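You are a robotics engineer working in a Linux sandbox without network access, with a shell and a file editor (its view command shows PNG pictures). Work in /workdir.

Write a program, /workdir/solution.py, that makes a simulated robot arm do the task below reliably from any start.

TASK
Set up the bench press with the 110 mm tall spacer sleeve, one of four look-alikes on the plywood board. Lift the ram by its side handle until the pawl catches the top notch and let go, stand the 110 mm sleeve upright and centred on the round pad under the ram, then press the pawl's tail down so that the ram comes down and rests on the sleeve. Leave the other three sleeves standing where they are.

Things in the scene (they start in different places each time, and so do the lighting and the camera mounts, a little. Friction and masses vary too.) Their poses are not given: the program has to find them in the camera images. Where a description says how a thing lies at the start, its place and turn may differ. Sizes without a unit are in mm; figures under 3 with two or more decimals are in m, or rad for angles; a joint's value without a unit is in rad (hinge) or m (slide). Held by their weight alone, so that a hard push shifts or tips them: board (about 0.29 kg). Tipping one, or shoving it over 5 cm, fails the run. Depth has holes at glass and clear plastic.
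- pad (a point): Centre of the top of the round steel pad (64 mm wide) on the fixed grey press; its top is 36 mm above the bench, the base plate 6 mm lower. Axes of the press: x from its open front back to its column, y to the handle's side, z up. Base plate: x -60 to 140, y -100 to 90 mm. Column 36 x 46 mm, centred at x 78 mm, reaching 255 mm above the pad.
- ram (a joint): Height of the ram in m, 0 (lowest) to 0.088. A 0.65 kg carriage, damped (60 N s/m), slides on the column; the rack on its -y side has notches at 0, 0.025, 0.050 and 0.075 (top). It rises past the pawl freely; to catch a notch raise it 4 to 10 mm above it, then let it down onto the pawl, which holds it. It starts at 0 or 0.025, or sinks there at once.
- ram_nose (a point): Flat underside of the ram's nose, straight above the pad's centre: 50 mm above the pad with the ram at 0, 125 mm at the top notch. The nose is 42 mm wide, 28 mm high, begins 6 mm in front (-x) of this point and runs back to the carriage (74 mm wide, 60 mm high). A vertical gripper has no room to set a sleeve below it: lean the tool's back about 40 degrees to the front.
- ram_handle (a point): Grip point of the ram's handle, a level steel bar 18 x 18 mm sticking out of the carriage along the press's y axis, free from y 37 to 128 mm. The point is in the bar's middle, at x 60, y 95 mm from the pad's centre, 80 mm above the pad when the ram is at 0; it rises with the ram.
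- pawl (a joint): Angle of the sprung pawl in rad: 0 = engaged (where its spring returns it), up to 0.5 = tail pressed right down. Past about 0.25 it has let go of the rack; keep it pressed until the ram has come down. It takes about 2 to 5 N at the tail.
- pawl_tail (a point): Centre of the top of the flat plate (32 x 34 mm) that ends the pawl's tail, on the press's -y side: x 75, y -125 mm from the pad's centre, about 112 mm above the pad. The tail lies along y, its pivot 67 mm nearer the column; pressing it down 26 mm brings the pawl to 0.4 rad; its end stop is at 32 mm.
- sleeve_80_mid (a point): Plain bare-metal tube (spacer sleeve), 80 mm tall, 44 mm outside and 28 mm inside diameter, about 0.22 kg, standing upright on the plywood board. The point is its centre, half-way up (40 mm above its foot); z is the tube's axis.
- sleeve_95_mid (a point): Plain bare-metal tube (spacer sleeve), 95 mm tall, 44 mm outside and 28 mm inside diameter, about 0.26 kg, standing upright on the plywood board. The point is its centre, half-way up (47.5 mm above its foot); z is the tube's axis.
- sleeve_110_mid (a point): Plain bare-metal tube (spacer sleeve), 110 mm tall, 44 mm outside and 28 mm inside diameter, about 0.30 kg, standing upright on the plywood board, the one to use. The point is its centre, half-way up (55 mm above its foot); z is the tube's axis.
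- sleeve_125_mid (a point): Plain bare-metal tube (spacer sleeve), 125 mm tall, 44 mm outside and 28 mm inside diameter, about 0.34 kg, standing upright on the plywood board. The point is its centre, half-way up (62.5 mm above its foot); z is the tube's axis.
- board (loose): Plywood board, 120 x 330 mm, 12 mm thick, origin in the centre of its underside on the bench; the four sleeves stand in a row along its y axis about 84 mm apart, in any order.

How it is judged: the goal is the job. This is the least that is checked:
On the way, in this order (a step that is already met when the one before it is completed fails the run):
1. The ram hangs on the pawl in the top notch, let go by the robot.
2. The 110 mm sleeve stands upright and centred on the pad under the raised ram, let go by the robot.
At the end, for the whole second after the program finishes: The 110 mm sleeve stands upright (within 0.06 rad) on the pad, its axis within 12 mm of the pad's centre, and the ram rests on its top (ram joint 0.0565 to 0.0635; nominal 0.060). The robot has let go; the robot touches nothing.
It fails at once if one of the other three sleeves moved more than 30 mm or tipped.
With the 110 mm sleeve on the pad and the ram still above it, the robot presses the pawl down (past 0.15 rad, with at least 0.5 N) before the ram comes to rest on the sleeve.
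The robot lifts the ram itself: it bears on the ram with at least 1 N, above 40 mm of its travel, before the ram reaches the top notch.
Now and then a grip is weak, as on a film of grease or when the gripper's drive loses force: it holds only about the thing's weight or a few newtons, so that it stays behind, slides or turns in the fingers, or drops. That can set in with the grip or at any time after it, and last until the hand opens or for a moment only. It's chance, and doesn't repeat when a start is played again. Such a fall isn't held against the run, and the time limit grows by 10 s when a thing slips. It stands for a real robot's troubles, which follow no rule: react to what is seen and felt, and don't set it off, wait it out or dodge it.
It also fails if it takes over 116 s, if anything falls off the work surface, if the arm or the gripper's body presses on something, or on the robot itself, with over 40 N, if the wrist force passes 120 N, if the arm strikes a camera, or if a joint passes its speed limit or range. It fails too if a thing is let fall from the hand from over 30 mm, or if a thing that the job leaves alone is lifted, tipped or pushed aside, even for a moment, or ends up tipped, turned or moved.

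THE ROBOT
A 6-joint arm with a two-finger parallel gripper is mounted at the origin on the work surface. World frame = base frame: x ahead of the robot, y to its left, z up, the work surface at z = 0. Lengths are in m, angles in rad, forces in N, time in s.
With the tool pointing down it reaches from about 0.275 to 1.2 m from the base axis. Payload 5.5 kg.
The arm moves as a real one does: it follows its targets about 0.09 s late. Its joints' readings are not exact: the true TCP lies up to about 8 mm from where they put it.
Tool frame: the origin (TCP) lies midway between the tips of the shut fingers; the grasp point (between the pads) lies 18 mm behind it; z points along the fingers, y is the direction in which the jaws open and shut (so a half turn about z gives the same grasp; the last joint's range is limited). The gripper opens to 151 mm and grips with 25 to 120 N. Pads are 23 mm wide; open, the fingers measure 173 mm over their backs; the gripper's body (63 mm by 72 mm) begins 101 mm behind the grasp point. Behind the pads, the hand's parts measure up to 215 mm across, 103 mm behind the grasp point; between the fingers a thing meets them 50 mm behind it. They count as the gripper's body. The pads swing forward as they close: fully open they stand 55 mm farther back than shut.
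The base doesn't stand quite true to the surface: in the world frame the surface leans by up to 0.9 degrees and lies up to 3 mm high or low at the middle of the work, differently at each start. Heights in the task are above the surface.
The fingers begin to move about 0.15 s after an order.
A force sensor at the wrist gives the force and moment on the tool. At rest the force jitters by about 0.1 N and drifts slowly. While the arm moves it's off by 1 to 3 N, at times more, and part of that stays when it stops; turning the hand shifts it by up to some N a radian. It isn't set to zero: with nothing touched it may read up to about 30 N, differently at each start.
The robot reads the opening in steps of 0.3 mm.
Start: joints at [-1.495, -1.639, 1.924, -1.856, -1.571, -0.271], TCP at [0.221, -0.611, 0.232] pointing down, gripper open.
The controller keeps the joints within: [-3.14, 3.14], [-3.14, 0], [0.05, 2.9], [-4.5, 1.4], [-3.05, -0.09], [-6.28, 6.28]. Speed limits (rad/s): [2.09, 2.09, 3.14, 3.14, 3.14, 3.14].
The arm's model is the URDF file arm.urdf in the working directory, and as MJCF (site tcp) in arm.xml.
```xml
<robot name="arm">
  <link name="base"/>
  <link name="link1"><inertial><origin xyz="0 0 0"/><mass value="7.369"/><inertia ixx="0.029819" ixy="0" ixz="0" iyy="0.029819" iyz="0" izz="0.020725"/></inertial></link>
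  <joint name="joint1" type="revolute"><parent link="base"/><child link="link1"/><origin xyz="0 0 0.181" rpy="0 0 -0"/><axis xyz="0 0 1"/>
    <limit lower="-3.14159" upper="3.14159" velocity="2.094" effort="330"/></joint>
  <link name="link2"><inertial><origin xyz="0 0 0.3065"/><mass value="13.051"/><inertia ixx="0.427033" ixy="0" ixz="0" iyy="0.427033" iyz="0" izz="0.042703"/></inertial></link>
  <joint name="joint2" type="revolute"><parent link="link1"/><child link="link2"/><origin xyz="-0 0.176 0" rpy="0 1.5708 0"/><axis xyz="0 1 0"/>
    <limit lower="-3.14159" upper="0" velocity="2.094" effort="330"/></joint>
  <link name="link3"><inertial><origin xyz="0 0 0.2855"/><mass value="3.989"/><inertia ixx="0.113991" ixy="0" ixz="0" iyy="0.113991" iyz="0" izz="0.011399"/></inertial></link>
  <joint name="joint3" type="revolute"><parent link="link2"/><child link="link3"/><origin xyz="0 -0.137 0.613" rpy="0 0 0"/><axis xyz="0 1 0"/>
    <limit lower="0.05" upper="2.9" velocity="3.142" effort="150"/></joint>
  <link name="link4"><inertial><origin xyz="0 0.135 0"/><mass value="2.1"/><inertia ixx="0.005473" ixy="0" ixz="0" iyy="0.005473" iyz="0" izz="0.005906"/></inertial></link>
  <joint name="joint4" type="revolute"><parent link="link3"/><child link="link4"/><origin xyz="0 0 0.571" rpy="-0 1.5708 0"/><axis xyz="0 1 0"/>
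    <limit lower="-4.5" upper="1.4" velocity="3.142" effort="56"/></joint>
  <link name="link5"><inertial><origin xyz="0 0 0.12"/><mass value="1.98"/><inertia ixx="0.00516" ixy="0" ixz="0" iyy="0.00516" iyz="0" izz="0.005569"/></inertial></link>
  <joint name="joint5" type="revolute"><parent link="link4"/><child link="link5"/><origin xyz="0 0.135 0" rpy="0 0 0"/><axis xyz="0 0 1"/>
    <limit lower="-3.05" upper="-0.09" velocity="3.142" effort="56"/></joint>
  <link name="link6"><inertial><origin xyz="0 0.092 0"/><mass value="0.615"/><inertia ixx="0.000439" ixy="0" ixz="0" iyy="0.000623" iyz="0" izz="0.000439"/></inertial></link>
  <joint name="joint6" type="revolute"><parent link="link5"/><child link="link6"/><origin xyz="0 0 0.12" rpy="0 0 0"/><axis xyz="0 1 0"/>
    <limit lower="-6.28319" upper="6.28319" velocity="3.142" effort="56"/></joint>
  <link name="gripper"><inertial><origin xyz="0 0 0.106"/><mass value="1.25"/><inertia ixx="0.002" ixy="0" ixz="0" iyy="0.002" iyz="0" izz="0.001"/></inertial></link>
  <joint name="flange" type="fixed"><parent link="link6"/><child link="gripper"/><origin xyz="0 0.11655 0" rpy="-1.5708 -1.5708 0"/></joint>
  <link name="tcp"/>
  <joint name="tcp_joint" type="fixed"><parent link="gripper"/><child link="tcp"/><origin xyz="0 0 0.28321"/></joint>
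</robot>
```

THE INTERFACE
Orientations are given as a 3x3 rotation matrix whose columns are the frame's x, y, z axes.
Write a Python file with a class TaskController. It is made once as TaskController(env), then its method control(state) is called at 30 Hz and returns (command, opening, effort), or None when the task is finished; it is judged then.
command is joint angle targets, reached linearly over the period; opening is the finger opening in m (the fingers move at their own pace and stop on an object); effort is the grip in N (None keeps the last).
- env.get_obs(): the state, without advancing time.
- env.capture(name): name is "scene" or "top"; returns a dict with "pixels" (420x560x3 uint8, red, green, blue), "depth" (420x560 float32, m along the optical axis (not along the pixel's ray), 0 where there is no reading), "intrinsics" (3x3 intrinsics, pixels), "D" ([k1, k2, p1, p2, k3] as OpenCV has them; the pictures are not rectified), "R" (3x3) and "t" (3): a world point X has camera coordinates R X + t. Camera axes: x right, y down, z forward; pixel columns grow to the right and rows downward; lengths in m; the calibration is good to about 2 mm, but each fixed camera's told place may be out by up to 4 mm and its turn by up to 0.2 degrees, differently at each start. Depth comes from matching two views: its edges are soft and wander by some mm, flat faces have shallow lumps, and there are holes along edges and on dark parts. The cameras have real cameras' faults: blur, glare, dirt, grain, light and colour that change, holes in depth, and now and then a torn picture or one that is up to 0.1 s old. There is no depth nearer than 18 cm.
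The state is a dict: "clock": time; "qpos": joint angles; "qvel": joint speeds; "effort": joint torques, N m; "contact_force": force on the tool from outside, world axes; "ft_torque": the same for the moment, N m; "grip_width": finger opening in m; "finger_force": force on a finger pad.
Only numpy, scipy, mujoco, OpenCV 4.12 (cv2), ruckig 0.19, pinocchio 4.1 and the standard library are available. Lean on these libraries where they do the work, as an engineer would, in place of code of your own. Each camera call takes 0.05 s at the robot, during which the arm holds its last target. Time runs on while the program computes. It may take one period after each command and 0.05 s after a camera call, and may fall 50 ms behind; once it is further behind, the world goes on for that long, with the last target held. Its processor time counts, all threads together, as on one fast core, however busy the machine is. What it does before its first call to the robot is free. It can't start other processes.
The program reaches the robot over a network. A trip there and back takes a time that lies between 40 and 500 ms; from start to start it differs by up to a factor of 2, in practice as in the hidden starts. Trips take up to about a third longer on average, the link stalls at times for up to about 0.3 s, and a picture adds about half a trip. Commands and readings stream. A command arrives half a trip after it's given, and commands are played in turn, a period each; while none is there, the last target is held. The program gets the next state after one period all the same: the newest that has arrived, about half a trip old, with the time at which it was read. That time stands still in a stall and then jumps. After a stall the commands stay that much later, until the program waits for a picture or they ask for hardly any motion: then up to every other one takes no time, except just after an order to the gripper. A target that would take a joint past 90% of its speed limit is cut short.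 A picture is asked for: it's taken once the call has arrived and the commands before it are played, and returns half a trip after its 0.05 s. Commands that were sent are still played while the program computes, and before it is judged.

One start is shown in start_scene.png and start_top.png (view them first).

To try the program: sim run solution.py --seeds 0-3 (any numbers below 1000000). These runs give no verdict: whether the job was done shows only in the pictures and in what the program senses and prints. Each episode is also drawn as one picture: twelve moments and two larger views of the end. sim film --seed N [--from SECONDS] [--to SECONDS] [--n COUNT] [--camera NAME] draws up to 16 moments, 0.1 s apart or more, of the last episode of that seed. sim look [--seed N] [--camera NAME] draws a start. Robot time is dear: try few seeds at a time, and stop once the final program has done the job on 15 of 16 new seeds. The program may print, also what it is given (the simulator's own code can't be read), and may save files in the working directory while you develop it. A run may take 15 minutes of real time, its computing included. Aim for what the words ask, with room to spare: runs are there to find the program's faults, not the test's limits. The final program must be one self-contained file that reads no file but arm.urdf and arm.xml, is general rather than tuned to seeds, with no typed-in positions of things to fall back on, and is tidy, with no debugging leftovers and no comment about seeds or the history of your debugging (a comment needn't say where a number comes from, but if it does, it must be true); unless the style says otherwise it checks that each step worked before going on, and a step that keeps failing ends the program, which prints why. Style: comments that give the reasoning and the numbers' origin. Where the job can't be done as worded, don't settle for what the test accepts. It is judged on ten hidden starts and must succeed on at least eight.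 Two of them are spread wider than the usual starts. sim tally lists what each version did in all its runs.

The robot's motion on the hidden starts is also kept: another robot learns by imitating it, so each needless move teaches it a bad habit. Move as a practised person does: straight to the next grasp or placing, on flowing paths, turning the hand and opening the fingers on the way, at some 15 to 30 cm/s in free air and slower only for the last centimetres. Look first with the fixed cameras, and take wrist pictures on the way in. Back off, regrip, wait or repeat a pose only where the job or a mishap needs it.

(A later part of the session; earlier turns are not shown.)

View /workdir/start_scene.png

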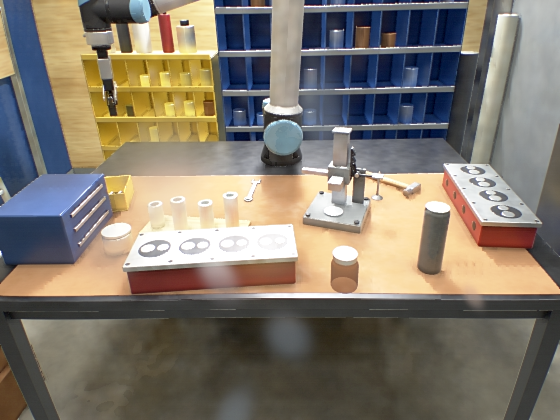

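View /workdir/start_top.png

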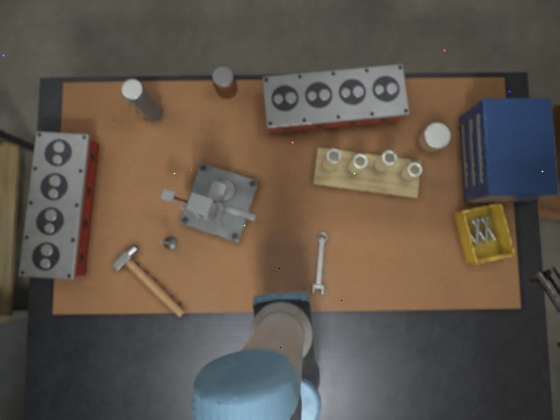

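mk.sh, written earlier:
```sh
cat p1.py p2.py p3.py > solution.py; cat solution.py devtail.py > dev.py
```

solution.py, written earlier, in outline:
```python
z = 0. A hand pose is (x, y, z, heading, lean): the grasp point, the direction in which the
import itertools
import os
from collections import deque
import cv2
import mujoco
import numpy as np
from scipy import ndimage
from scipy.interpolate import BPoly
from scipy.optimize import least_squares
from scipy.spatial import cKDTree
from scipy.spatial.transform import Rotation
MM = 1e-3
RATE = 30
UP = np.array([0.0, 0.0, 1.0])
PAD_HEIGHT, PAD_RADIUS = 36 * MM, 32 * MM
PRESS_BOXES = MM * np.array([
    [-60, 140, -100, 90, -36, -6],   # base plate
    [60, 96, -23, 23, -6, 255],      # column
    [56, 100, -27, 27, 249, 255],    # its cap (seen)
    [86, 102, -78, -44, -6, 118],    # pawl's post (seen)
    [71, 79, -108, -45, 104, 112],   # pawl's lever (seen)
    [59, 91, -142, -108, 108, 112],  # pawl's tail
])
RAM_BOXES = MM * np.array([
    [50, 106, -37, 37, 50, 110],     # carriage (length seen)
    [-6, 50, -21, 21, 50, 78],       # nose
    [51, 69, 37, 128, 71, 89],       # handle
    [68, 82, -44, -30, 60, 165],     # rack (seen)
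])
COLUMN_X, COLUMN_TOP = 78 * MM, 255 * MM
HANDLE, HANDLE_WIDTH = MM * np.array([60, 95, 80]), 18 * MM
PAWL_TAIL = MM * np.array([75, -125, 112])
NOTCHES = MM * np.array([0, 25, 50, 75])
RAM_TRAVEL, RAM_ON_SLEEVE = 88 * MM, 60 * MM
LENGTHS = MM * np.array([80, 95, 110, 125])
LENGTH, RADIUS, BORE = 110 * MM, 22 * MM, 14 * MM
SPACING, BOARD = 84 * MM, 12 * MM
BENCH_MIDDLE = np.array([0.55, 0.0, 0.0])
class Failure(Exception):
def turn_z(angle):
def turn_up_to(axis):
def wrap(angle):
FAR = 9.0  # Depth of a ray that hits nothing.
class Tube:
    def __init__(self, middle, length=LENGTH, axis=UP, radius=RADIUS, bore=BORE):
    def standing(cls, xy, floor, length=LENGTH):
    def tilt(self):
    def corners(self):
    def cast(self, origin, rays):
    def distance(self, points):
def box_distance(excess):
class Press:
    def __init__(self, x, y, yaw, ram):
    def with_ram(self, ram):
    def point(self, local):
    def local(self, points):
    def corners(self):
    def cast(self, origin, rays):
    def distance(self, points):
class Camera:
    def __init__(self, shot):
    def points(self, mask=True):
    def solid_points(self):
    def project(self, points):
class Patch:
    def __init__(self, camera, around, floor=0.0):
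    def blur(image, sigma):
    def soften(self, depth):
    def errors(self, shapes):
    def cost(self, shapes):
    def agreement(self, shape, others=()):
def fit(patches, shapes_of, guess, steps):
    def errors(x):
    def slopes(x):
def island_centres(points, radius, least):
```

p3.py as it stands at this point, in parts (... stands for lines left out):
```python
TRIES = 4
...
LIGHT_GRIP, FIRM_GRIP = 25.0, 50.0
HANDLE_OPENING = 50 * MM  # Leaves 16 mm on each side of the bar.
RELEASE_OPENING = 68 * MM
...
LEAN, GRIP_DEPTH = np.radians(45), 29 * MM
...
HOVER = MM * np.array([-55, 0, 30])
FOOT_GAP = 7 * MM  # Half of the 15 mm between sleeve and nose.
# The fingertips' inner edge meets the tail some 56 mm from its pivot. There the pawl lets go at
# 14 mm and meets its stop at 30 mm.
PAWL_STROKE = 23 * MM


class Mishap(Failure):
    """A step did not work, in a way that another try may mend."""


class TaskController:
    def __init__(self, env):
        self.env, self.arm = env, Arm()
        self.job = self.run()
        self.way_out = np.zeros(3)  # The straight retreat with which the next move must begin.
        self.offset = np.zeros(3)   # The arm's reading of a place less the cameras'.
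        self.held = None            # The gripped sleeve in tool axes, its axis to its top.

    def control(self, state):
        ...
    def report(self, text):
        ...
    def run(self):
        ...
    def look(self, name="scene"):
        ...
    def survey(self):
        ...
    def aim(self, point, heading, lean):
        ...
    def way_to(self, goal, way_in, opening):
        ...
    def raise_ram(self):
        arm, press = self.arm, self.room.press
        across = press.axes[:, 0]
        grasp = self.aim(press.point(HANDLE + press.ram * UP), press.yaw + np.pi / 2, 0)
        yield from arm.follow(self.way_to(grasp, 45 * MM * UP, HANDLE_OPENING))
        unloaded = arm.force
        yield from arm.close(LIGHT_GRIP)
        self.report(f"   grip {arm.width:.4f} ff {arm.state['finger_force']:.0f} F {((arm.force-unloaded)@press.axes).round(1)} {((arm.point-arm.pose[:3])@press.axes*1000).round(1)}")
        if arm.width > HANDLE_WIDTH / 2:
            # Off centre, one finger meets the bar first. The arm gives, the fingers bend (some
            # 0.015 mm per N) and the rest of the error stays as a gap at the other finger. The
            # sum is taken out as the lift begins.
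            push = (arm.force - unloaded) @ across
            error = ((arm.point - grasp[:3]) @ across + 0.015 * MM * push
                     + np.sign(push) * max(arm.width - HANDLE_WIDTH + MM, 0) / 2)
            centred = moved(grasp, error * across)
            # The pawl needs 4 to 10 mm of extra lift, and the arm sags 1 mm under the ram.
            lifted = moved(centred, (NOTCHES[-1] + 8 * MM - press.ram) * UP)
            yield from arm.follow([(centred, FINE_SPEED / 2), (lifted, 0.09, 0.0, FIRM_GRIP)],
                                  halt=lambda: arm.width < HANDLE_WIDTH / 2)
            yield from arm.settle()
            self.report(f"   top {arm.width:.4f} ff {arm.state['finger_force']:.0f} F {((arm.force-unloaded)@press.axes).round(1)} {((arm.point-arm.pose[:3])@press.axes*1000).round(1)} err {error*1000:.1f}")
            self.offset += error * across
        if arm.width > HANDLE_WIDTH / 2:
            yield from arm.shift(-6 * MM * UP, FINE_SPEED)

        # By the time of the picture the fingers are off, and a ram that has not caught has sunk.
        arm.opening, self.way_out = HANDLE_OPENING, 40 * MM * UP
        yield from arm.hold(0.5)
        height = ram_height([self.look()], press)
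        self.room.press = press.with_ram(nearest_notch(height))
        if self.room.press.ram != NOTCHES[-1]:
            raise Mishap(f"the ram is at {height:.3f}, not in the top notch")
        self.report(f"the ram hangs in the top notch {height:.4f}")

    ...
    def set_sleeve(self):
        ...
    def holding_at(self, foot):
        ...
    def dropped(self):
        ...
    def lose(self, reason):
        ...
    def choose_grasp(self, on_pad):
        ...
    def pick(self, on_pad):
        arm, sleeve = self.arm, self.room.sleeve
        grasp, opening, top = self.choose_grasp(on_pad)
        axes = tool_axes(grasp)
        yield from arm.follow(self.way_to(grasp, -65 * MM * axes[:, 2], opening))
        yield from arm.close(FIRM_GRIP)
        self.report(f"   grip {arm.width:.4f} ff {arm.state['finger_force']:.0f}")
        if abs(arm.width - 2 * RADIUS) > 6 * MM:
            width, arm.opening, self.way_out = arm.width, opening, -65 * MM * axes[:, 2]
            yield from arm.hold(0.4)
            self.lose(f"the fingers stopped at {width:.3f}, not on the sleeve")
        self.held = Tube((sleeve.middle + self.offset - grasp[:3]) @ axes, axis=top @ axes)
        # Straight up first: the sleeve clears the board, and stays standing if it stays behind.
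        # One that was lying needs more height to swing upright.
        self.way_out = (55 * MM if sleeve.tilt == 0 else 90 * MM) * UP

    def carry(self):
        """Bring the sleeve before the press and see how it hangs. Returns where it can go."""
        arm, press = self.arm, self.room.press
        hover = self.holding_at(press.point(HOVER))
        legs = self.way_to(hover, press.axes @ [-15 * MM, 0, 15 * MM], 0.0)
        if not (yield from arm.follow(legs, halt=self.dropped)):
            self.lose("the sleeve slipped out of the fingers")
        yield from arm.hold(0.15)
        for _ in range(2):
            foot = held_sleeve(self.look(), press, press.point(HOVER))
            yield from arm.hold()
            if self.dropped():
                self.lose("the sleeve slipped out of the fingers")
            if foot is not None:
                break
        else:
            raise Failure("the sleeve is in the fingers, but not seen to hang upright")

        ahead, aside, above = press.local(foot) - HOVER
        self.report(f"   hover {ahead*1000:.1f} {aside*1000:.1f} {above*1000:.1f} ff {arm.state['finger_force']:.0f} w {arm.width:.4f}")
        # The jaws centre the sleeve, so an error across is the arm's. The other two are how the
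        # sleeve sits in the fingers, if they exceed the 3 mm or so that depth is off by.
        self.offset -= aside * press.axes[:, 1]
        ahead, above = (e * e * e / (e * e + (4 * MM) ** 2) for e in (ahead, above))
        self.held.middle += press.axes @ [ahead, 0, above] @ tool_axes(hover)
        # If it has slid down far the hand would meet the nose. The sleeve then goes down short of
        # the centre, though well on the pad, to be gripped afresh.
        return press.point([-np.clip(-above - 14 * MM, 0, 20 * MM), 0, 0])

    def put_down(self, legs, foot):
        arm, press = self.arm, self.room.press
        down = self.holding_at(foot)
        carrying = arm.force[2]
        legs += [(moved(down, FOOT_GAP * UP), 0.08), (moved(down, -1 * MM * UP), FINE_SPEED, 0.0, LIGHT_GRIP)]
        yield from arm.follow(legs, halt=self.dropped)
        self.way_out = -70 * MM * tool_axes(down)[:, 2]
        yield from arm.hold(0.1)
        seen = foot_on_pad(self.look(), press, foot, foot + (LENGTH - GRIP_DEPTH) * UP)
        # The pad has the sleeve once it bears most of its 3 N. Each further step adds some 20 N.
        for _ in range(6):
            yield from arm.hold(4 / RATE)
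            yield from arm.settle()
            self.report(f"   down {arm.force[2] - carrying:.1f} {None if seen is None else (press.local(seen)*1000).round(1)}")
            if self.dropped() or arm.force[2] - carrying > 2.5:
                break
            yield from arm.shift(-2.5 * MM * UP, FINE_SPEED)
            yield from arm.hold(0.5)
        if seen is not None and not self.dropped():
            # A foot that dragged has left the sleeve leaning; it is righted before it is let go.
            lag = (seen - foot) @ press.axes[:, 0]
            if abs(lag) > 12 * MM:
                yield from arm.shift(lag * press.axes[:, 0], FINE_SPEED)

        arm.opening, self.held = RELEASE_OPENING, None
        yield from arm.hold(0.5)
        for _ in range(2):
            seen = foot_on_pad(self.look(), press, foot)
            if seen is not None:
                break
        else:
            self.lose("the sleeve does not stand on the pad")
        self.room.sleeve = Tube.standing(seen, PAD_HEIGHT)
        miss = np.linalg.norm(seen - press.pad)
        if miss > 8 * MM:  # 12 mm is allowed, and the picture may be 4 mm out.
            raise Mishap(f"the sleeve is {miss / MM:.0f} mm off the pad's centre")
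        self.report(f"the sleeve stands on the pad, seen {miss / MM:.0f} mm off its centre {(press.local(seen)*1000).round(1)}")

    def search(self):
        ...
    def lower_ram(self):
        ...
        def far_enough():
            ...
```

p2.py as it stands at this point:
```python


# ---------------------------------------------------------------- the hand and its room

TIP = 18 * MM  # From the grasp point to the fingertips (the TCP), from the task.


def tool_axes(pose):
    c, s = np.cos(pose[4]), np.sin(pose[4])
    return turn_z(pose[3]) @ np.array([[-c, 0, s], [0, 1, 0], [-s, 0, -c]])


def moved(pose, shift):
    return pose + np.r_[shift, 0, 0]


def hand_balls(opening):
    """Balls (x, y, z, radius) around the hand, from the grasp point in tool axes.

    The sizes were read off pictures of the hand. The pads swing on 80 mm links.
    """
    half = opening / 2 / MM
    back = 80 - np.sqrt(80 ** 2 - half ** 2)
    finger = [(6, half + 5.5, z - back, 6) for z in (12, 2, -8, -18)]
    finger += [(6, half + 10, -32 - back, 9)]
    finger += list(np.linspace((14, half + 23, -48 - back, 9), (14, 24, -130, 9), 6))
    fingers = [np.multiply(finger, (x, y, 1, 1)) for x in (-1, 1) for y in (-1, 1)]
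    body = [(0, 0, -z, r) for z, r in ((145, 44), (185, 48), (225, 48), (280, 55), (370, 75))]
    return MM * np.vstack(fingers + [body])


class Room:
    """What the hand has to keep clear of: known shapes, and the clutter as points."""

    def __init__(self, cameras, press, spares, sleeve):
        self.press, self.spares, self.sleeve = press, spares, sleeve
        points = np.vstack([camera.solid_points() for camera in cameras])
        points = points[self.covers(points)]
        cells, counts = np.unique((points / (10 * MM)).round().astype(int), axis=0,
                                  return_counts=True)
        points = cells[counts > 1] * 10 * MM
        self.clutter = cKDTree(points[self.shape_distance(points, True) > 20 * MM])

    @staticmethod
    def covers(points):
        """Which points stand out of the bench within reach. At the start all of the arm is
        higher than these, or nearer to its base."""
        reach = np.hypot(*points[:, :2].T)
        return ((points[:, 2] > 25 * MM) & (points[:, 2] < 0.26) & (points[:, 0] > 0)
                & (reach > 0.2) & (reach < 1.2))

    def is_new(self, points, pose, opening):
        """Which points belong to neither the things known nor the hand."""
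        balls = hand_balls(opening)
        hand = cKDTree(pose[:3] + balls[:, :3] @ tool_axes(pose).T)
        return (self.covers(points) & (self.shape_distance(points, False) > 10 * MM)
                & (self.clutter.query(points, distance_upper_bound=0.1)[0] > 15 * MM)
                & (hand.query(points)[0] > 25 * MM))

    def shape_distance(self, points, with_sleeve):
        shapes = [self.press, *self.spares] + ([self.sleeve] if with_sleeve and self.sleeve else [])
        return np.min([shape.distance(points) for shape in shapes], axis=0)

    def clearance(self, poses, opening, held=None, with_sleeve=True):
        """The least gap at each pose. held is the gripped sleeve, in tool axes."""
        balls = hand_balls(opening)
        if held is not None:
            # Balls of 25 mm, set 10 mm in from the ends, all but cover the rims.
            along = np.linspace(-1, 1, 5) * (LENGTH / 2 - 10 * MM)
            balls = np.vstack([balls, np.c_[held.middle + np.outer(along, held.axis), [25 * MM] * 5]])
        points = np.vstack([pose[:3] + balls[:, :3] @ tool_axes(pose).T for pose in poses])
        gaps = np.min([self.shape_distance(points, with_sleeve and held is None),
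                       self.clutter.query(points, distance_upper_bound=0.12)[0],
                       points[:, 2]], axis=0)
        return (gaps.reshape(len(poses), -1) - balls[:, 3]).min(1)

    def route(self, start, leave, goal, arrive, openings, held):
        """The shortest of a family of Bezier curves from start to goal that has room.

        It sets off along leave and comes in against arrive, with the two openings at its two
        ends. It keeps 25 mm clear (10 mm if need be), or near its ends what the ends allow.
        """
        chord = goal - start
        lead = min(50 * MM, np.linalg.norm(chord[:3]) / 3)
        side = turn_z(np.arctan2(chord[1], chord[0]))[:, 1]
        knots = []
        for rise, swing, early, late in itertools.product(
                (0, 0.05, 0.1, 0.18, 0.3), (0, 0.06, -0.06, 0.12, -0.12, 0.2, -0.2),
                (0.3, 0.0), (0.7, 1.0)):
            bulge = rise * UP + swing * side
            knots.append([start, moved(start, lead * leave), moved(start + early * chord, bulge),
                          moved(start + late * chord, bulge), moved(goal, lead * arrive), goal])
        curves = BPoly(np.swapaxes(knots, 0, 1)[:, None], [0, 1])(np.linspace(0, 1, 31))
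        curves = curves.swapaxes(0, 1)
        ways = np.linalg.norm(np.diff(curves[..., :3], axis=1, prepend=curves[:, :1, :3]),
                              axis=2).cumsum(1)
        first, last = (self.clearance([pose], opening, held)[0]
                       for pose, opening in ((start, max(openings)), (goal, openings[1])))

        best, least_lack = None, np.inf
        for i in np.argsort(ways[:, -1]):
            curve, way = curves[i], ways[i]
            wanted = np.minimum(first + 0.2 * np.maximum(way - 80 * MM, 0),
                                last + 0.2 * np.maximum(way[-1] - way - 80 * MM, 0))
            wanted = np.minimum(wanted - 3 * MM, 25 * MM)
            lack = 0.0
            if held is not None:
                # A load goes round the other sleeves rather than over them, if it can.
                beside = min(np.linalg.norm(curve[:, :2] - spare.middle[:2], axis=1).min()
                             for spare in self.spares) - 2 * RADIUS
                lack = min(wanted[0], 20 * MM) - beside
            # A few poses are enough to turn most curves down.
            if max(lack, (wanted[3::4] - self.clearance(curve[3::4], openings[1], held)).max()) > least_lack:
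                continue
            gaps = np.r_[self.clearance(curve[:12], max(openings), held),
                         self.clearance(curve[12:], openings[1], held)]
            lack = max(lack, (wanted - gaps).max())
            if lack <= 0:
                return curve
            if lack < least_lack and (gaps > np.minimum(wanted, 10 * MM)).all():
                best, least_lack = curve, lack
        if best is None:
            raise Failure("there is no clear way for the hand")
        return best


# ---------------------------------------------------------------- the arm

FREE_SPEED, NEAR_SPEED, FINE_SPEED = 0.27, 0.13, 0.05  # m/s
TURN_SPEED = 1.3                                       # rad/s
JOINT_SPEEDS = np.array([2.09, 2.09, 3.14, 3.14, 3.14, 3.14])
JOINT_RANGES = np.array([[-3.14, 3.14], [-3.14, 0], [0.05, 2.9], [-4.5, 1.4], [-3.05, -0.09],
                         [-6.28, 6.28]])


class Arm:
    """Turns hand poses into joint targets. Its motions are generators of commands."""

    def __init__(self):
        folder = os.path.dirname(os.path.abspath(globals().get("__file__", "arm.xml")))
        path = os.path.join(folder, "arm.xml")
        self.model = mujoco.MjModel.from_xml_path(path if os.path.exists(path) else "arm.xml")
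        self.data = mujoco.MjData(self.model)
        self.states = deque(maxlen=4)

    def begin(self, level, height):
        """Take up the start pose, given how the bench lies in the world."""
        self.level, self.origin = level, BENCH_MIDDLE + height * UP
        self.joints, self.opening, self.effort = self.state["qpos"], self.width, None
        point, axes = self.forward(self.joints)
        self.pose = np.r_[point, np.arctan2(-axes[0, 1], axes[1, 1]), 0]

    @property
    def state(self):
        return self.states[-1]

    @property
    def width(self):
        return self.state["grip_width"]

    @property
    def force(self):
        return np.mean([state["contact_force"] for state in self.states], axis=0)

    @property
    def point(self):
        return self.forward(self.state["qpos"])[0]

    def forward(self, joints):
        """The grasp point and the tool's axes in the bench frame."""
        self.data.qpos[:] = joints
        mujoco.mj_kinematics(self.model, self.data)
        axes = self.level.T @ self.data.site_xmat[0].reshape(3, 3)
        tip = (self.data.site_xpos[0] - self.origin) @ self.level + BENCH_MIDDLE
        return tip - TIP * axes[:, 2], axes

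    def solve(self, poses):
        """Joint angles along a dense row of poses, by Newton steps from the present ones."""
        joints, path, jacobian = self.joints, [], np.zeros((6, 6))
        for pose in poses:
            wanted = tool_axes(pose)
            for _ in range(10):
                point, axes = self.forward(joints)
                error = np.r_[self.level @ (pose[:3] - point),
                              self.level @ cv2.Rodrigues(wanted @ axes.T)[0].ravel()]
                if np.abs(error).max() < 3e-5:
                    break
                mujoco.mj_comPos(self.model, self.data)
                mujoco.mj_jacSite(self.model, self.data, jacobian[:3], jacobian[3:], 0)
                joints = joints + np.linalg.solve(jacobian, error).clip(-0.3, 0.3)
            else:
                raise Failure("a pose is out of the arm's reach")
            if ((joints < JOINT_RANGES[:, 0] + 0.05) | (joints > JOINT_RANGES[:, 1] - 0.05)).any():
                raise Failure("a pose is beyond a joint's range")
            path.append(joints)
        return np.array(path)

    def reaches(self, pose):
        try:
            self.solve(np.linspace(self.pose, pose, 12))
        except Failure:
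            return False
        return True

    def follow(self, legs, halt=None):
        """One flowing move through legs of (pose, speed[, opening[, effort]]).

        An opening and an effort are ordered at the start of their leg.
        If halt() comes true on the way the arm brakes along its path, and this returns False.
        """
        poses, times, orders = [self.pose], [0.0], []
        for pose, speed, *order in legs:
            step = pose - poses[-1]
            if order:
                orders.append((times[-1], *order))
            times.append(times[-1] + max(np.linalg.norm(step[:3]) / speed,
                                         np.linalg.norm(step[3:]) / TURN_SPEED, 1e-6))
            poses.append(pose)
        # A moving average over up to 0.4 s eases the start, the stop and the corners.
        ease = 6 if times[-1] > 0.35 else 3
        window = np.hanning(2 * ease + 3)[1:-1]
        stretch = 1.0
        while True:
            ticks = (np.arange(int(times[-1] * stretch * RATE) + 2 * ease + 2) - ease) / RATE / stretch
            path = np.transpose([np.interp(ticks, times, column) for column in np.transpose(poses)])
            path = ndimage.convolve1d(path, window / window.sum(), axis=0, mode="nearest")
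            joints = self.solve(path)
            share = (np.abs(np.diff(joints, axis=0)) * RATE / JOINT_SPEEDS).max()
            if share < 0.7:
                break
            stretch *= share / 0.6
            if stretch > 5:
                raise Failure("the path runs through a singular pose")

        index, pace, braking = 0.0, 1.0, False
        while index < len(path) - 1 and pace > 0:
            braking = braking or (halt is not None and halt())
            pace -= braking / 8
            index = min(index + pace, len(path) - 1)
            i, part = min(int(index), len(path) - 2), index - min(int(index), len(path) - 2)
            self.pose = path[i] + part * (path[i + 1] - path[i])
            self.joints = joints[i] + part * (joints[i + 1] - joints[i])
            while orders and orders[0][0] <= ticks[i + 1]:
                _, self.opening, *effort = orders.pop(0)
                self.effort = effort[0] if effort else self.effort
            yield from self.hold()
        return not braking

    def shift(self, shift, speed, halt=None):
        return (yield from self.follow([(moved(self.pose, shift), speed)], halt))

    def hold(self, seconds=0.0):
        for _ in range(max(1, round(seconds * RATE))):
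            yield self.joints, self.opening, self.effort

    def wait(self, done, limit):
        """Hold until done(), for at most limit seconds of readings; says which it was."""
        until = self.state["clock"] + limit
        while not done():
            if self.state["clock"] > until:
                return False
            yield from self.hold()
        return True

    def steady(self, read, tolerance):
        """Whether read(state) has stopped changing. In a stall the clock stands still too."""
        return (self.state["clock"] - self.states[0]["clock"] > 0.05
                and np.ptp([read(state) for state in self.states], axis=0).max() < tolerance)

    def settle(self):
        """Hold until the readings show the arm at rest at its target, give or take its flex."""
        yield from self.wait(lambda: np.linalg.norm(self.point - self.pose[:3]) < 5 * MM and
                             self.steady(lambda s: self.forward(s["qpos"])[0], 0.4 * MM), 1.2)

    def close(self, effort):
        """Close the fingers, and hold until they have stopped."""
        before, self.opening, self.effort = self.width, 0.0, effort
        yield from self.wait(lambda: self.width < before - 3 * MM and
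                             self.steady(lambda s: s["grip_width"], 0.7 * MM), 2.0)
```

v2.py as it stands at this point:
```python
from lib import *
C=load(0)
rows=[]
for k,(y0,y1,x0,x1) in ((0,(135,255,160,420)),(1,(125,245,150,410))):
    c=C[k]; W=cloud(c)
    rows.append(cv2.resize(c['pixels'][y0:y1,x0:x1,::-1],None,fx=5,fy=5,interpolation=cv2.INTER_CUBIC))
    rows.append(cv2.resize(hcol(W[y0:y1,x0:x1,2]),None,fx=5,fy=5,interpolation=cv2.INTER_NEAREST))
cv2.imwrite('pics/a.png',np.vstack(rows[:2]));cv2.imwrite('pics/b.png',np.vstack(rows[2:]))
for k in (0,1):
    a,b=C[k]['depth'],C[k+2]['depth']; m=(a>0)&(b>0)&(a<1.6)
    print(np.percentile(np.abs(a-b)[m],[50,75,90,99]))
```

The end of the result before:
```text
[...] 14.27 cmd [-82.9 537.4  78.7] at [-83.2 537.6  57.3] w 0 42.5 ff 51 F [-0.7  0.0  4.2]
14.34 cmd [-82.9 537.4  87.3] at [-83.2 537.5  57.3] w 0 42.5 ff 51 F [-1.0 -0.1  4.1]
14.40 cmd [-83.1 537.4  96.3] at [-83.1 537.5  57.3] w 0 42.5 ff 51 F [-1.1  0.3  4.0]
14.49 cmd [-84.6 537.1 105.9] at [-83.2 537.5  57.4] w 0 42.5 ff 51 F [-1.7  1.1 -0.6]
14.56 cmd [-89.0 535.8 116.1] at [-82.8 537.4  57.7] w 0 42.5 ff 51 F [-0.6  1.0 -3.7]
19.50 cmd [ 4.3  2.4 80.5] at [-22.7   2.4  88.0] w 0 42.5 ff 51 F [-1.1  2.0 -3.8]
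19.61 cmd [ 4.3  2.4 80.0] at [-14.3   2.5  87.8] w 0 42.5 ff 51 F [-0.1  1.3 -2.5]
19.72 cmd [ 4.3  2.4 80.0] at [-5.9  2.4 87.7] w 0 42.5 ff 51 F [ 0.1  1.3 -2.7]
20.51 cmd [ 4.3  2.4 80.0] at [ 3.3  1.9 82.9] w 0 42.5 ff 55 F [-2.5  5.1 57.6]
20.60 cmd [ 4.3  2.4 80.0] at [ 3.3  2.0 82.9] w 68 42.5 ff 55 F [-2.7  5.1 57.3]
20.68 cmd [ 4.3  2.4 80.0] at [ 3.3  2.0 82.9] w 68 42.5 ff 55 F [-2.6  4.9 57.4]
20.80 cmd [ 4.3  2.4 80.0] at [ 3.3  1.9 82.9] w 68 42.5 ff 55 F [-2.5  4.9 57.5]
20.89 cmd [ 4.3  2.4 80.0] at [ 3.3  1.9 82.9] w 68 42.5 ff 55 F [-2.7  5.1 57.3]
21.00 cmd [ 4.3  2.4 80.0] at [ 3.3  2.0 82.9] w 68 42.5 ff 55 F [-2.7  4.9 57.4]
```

```bash
cd /workdir; python3 - <<'E'
s=open('p3.py').read()
s=s.replace("""        yield from arm.close(FIRM_GRIP)
""","""        yield from arm.close(LIGHT_GRIP)
""").replace("(moved(down, -1 * MM * UP), FINE_SPEED, 0.0, LIGHT_GRIP)","(moved(down, FIRST * UP), FINE_SPEED)").replace("TRIES = 4\n","TRIES = 4\nFIRST = 0.7 * MM\n")
s=s.replace("range(6):\n            yield from arm.hold(4","range(9):\n            yield from arm.hold(4").replace("-2.5 * MM * UP","-1.6 * MM * UP")
s=s.replace("(e * e * e / (e * e + (4 * MM) ** 2) for","(e if abs(e) > 5 * MM else 0.0 for")
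s=s.replace("self.offset = np.zeros(3)   #","self.offset = USUAL_OFFSET.copy()  #").replace("\n\nclass Mishap","USUAL_OFFSET = MM * np.array([-4, -2, 0])\n\n\nclass Mishap")
open('p3.py','w').write(s)
s=open('p2.py').read()
s=s.replace("self.pose[:3]) < 5 * MM and","self.pose[:3]) < 8 * MM and")
open('p2.py','w').write(s)
E
sh mk.sh; sed 's/^FIRST = 0.7/FIRST = -8/' dev.py > exp.py; sim run exp.py --seeds 12-14 | grep -v drawn
```

```text
seed 12: ran (29.39 s, 0.66 s of it while the program computed)
  peaks (forces smoothed over 0.04 s; joint_speed as a share of its limit): {'wrist_N': 55.34, 'joint_speed': 0.35}
  printed:
    data/r_17992224931026.pkl
      0.0 s  press at [0.58  0.269], turned 2.64, ram at 0.025; 110 mm sleeve at [ 0.532 -0.124]
      7.0 s     grip 0.0167 ff 29 F [-17.1   1.9  -4.2] [-1.2 -0.1  0.6]
      8.7 s     top 0.0154 ff 55 F [-7.2 -4.7 -9. ] [-0.4 -0.3  0.1] err -1.5
      9.5 s  the ram hangs in the top notch 0.0750
      9.5 s     grasp gap 0.0138 pose [ 0.53 -0.13  0.09 -0.36 -0.79] opening 0.074
     14.1 s     grip 0.0423 ff 26
          held agree 0.8907103825136612
     17.6 s     hover -0.3 -1.6 -0.1 ff 26 w 0.0423
          pad agree 0.9173789173789174
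     20.1 s     down 55.8 [-2.1 -3.6  0. ]
          pad agree 0.9096045197740112
     20.6 s  the sleeve stands on the pad, seen 2 mm off its centre [-0.4 -1.7  0. ]
     25.5 s     pawl met [np.float64(1.8)] end -21.8 ff 1.2 ram 0.0575
     25.5 s  the ram rests on the sleeve, seen at 0.058
     26.5 s  done
seed 13: ran (29.41 s, 0.68 s of it while the program computed)
  peaks (forces smoothed over 0.04 s; joint_speed as a share of its limit): {'wrist_N': 58.19, 'joint_speed': 0.48}
  printed:
    data/r_17992224932271.pkl
      0.0 s  press at [0.609 0.108], turned 2.69, ram at 0.000; 110 mm sleeve at [ 0.399 -0.379]
      6.1 s     grip 0.0170 ff 24 F [27.9  4.4 26.6] [ 1.4 -0.  -0.2]
      8.1 s     top 0.0152 ff 53 F [-6.4 -2.1 -6.9] [-0.3 -0.2 -0. ] err 1.8
      8.9 s  the ram hangs in the top notch 0.0725
      8.9 s     grasp gap 0.0150 pose [ 0.39 -0.38  0.09  2.27  0.79] opening 0.074
     13.7 s     grip 0.0430 ff 25
          held agree 0.8590785907859079
     17.9 s     hover 2.5 -0.9 2.3 ff 26 w 0.0430
          pad agree 0.8481375358166189
     20.2 s     down 62.0 [11.2  1.3  0. ]
          pad agree 0.8397790055248618
     20.8 s  the sleeve stands on the pad, seen 3 mm off its centre [ 2.9 -1.7  0. ]
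     25.7 s     pawl met [np.float64(-1.7)] end -25.5 ff 1.2 ram 0.0575
     25.7 s  the ram rests on the sleeve, seen at 0.058
     26.7 s  done
seed 14: ran (25.26 s, 0.63 s of it while the program computed)
  peaks (forces smoothed over 0.04 s; joint_speed as a share of its limit): {'wrist_N': 51.87, 'joint_speed': 0.41}
  printed:
    data/r_17992224931579.pkl
      0.0 s  press at [0.496 0.238], turned 2.98, ram at 0.000; 110 mm sleeve at [ 0.557 -0.026]
      5.9 s     grip 0.0167 ff 29 F [-6.2  0.5 -0. ] [-0.7  0.   0.4]
      7.7 s     top 0.0152 ff 53 F [-10.2  -3.1  -6.9] [-0.7 -0.1  0.2] err -0.8
      8.6 s  the ram hangs in the top notch 0.0750
      8.6 s     grasp gap 0.0150 pose [ 0.55 -0.03  0.09  0.95 -0.79] opening 0.074
     12.2 s     grip 0.0420 ff 27
          held agree 0.8734939759036144
     14.8 s     hover 4.0 -3.8 -2.1 ff 26 w 0.0420
          pad agree 0.9226006191950464
     17.1 s     down 54.4 [ 3.1 -0.6  0. ]
          pad agree 0.8940809968847352
     17.6 s  the sleeve stands on the pad, seen 3 mm off its centre [ 3.4 -0.2  0. ]
     22.0 s     pawl met [np.float64(0.2)] end -23.6 ff 1.2 ram 0.0600
     22.0 s  the ram rests on the sleeve, seen at 0.060
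     22.9 s  done
3 run
```

```bash
cd /workdir; sed -i 's/if abs(lag) > 12 \* MM:/if lag < -12 * MM:/' p3.py; sh mk.sh
cat > inj.py <<'E'

_Dev = TaskController
class TaskController(_Dev):
    n = 0; done = False; t_held = 0
    def control(s, st):
        r = super().control(st)
        if r is None or not hasattr(s.arm, 'pose'): return r
        s.t_held = s.t_held + 1 if s.held is not None else 0
        press = s.room.press
        if not s.done:
            if MODE == 'ram' and s.arm.opening == 0 and s.arm.pose[2] > .116 + press.ram + .025: s.done, s.n, s.w = True, 30, .026
            if MODE == 'behind' and s.t_held == 1: s.done, s.n, s.w = True, 22, .05
            if MODE == 'drop' and s.t_held == TICK: s.done, s.n, s.w = True, 8, .052
            if MODE == 'late' and s.held is not None and np.linalg.norm(press.local(s.arm.pose[:3])[:2] - [-.045, 0]) < .005: s.done, s.n, s.w = True, 8, .05
        if s.n > 0:
            s.n -= 1; return r[0], s.w, r[2]
        return r
E
mkexp(){ (cat dev.py; echo "MODE='$1'; TICK=${2:-0}"; cat inj.py) > exp.py; }
mkexp ram; sim run exp.py --seeds 15-15 | grep -v agree; mkexp behind; sim run exp.py --seeds 16-16| grep -v agree;  mkexp drop 45; sim run exp.py --seeds 17-18| grep -v agree
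```

```text
seed 15: ran (31.71 s, 0.68 s of it while the program computed)
  peaks (forces smoothed over 0.04 s; joint_speed as a share of its limit): {'wrist_N': 17.72, 'joint_speed': 0.43}
  printed:
    data/r_17992225406850.pkl
      0.0 s  press at [0.586 0.046], turned 2.69, ram at 0.000; 110 mm sleeve at [ 0.637 -0.193]
      5.5 s     grip 0.0167 ff 27 F [-0.8  1.2  3. ] [-0.3 -0.   0.3]
      7.6 s     top 0.0261 ff 0 F [0.5 1.1 0.6] [-0. -0. -0.] err -0.3
      8.4 s  trying again: the ram is at 0.025, not in the top notch
     10.9 s     grip 0.0167 ff 27 F [1.  1.  2.9] [-0.3 -0.   0.3]
     12.4 s     top 0.0149 ff 55 F [-6.1  0.3 -6.2] [-0.3  0.  -0.1] err -0.3
     13.3 s  the ram hangs in the top notch 0.0750
     13.3 s     grasp gap 0.0150 pose [ 0.63 -0.2   0.09 -0.32 -0.79] opening 0.074
     17.3 s     grip 0.0435 ff 26
     20.0 s     hover -0.7 3.2 -2.8 ff 26 w 0.0435
     22.1 s     down 0.5 [ 2.  -4.5  0. ]
     23.0 s     down 21.3 [ 2.  -4.5  0. ]
     23.5 s  the sleeve stands on the pad, seen 5 mm off its centre [-1.6 -5.1  0. ]
     28.2 s     pawl met [np.float64(-2.3)] end -25.6 ff 1.1 ram 0.0600
     28.2 s  the ram rests on the sleeve, seen at 0.060
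     29.2 s  done
seed 15 drawn, picture: /workdir/pics/film_31_15.png
1 run
seed 16: ran (37.18 s, 1.13 s of it while the program computed)
  peaks (forces smoothed over 0.04 s; joint_speed as a share of its limit): {'wrist_N': 27.7, 'joint_speed': 0.62}
  printed:
    data/r_17992225715058.pkl
      0.0 s  press at [0.642 0.085], turned 2.71, ram at 0.025; 110 mm sleeve at [ 0.516 -0.141]
      6.3 s     grip 0.0167 ff 28 F [-29.    0.1  -5.8] [-2.8 -0.1  1.7]
      8.0 s     top 0.0152 ff 58 F [-10.6  -0.3  -6.7] [-0.6 -0.   0.1] err -3.2
      8.9 s  the ram hangs in the top notch 0.0750
      8.9 s     grasp gap 0.0136 pose [ 0.52 -0.14  0.09  2.15  0.79] opening 0.074
     13.0 s     grip 0.0420 ff 25
     14.7 s  trying again: the sleeve slipped out of the fingers
          loose [ 0.51259568 -0.14343662  0.06393959] [0. 0. 1.] 0.0 0.8237885462555066
     16.8 s  found it standing at [ 0.513 -0.143  0.064]
     16.8 s     grasp gap 0.0110 pose [ 0.51 -0.15  0.09  2.15  0.79] opening 0.074
     19.9 s     grip 0.0420 ff 25
     23.0 s     hover 3.6 2.2 3.2 ff 26 w 0.0417
     25.3 s     down -1.2 [10. -0.  0.]
     26.1 s     down -1.4 [10. -0.  0.]
     27.0 s     down -1.1 [10. -0.  0.]
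     27.9 s     down 20.1 [10. -0.  0.]
     28.4 s  the sleeve stands on the pad, seen 7 mm off its centre [6.7 0.7 0. ]
     33.3 s     pawl met [np.float64(2.9)] end -20.9 ff 1.2 ram 0.0575
     33.3 s  the ram rests on the sleeve, seen at 0.058
     34.2 s  done
seed 16 drawn, picture: /workdir/pics/film_32_16.png
1 run
seed 17: ran (26.69 s, 1.62 s of it while the program computed)
  peaks (forces smoothed over 0.04 s; joint_speed as a share of its limit): {'wrist_N': 21.29, 'joint_speed': 0.63}
  printed:
    data/r_17992226114651.pkl
      0.0 s  press at [0.602 0.243], turned 2.92, ram at 0.000; 110 mm sleeve at [ 0.492 -0.083]
      6.2 s     grip 0.0167 ff 28 F [-20.3  -0.2  -6.3] [-2.1 -0.   1.2]
      8.1 s     top 0.0152 ff 57 F [-10.3  -1.3  -6.2] [-0.6 -0.1  0.1] err -2.4
      8.9 s  the ram hangs in the top notch 0.0750
      8.9 s     grasp gap 0.0150 pose [ 0.49 -0.09  0.09  2.79  0.79] opening 0.074
     12.9 s     grip 0.0433 ff 25
     15.5 s  trying again: the sleeve slipped out of the fingers
          loose [0.70600167 0.22122832 0.01989271] [0.40219263 0.9153257  0.02049248] 0.46322067594433397 0.7986906710310966
          loose [0.70431347 0.22214396 0.02092109] [0.39730271 0.9163785  0.04900005] 0.9880478087649402 0.8341543513957307
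          loose [0.70479356 0.22211295 0.01934347] [0.40433797 0.91384891 0.03729585] 0.9820359281437125 0.7879282218597063
     24.1 s  found it lying at [0.705 0.222 0.019]
    Gave up at 24.1 s: there is no room for the fingers around the sleeve.
seed 18: ran (37.06 s, 1.37 s of it while the program computed)
  peaks (forces smoothed over 0.04 s; joint_speed as a share of its limit): {'wrist_N': 36.07, 'joint_speed': 0.47}
  printed:
    data/r_17992226113127.pkl
      0.0 s  press at [0.571 0.2  ], turned 2.62, ram at 0.000; 110 mm sleeve at [ 0.637 -0.141]
      6.2 s     grip 0.0172 ff 23 F [25.6  7.8 27.8] [ 1.2 -0.  -0.1]
      8.1 s     top 0.0154 ff 53 F [-7.  -3.6 -6.3] [-0.3 -0.3  0. ] err 1.7
      8.9 s  the ram hangs in the top notch 0.0725
      8.9 s     grasp gap 0.0150 pose [ 0.63 -0.14  0.09  0.6  -0.79] opening 0.074
     13.0 s     grip 0.0433 ff 26
     15.6 s  trying again: the sleeve slipped out of the fingers
          loose [0.65325006 0.08466246 0.02161321] [-0.96986113  0.24257872  0.02291176] 0.9941520467836257 0.9854014598540146
          loose [0.65400995 0.0847662  0.02075234] [-0.95740596  0.28773634  0.02411709] 0.9843444227005871 0.9474940334128878
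     18.6 s  found it lying at [0.654 0.085 0.021]
     18.6 s     grasp gap 0.0118 pose [ 0.67  0.08  0.02 -0.29 -0.81] opening 0.074
     21.1 s     grip 0.0435 ff 25
     25.7 s     hover -1.7 -3.5 -0.7 ff 26 w 0.0435
     27.8 s     down 0.1 [-2.5  1.   0. ]
     28.7 s     down 9.6 [-2.5  1.   0. ]
     29.1 s  the sleeve stands on the pad, seen 2 mm off its centre [-1.5 -1.3  0. ]
     33.6 s     pawl met [np.float64(2.3)] end -20.7 ff 1.2 ram 0.0550
     33.6 s  the ram rests on the sleeve, seen at 0.055
     34.5 s  done
seed 17 drawn, picture: /workdir/pics/film_34_17.png
seed 18 drawn, picture: /workdir/pics/film_34_18.png
2 run
```

```bash
cd /workdir; cat > endv.py <<'E'
import sys,glob,pickle,numpy as np,cv2
from solution import *
ims=[]
for f in sorted(glob.glob('data/r_*'))[-int(sys.argv[1]):]:
    log,caps,p,cam=pickle.load(open(f,'rb'))
    c=[c for n,i,c in caps if n=='scene'][-1]; o,R=cam; P=Press(*p,0.06)
    d=(o-P.pad)*[1,1,0]; d/=np.linalg.norm(d); s=np.cross(UP,d)
    a,z=np.meshgrid(np.arange(-70,70,.4),np.arange(190,-50,-.4)); X=P.pad+a[...,None]*s/1000+z[...,None]*UP/1000
    u=cv2.projectPoints(X.reshape(-1,3),cv2.Rodrigues(R)[0],-R@o,c['intrinsics'],np.array(c['D']))[0].reshape(*a.shape,2).astype(np.float32)
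    im=cv2.remap(c['pixels'][:,:,::-1].copy(),u[...,0],u[...,1],cv2.INTER_CUBIC)
    for k in(-32,-22,22,32): cv2.line(im,(int((k+70)/.4),525),(int((k+70)/.4),550),(0,0,255),1)
    cv2.putText(im,f[-10:-4],(5,20),0,.6,(0,255,0),2); ims.append(im)
ims+=[ims[0]*0]*(-len(ims)%5)
cv2.imwrite('pics/a.png',np.vstack([np.hstack(ims[i:i+5]) for i in range(0,len(ims),5)]))
E
python3 endv.py 15
```

View /workdir/pics/a.png

View /workdir/pics/film_34_17.png

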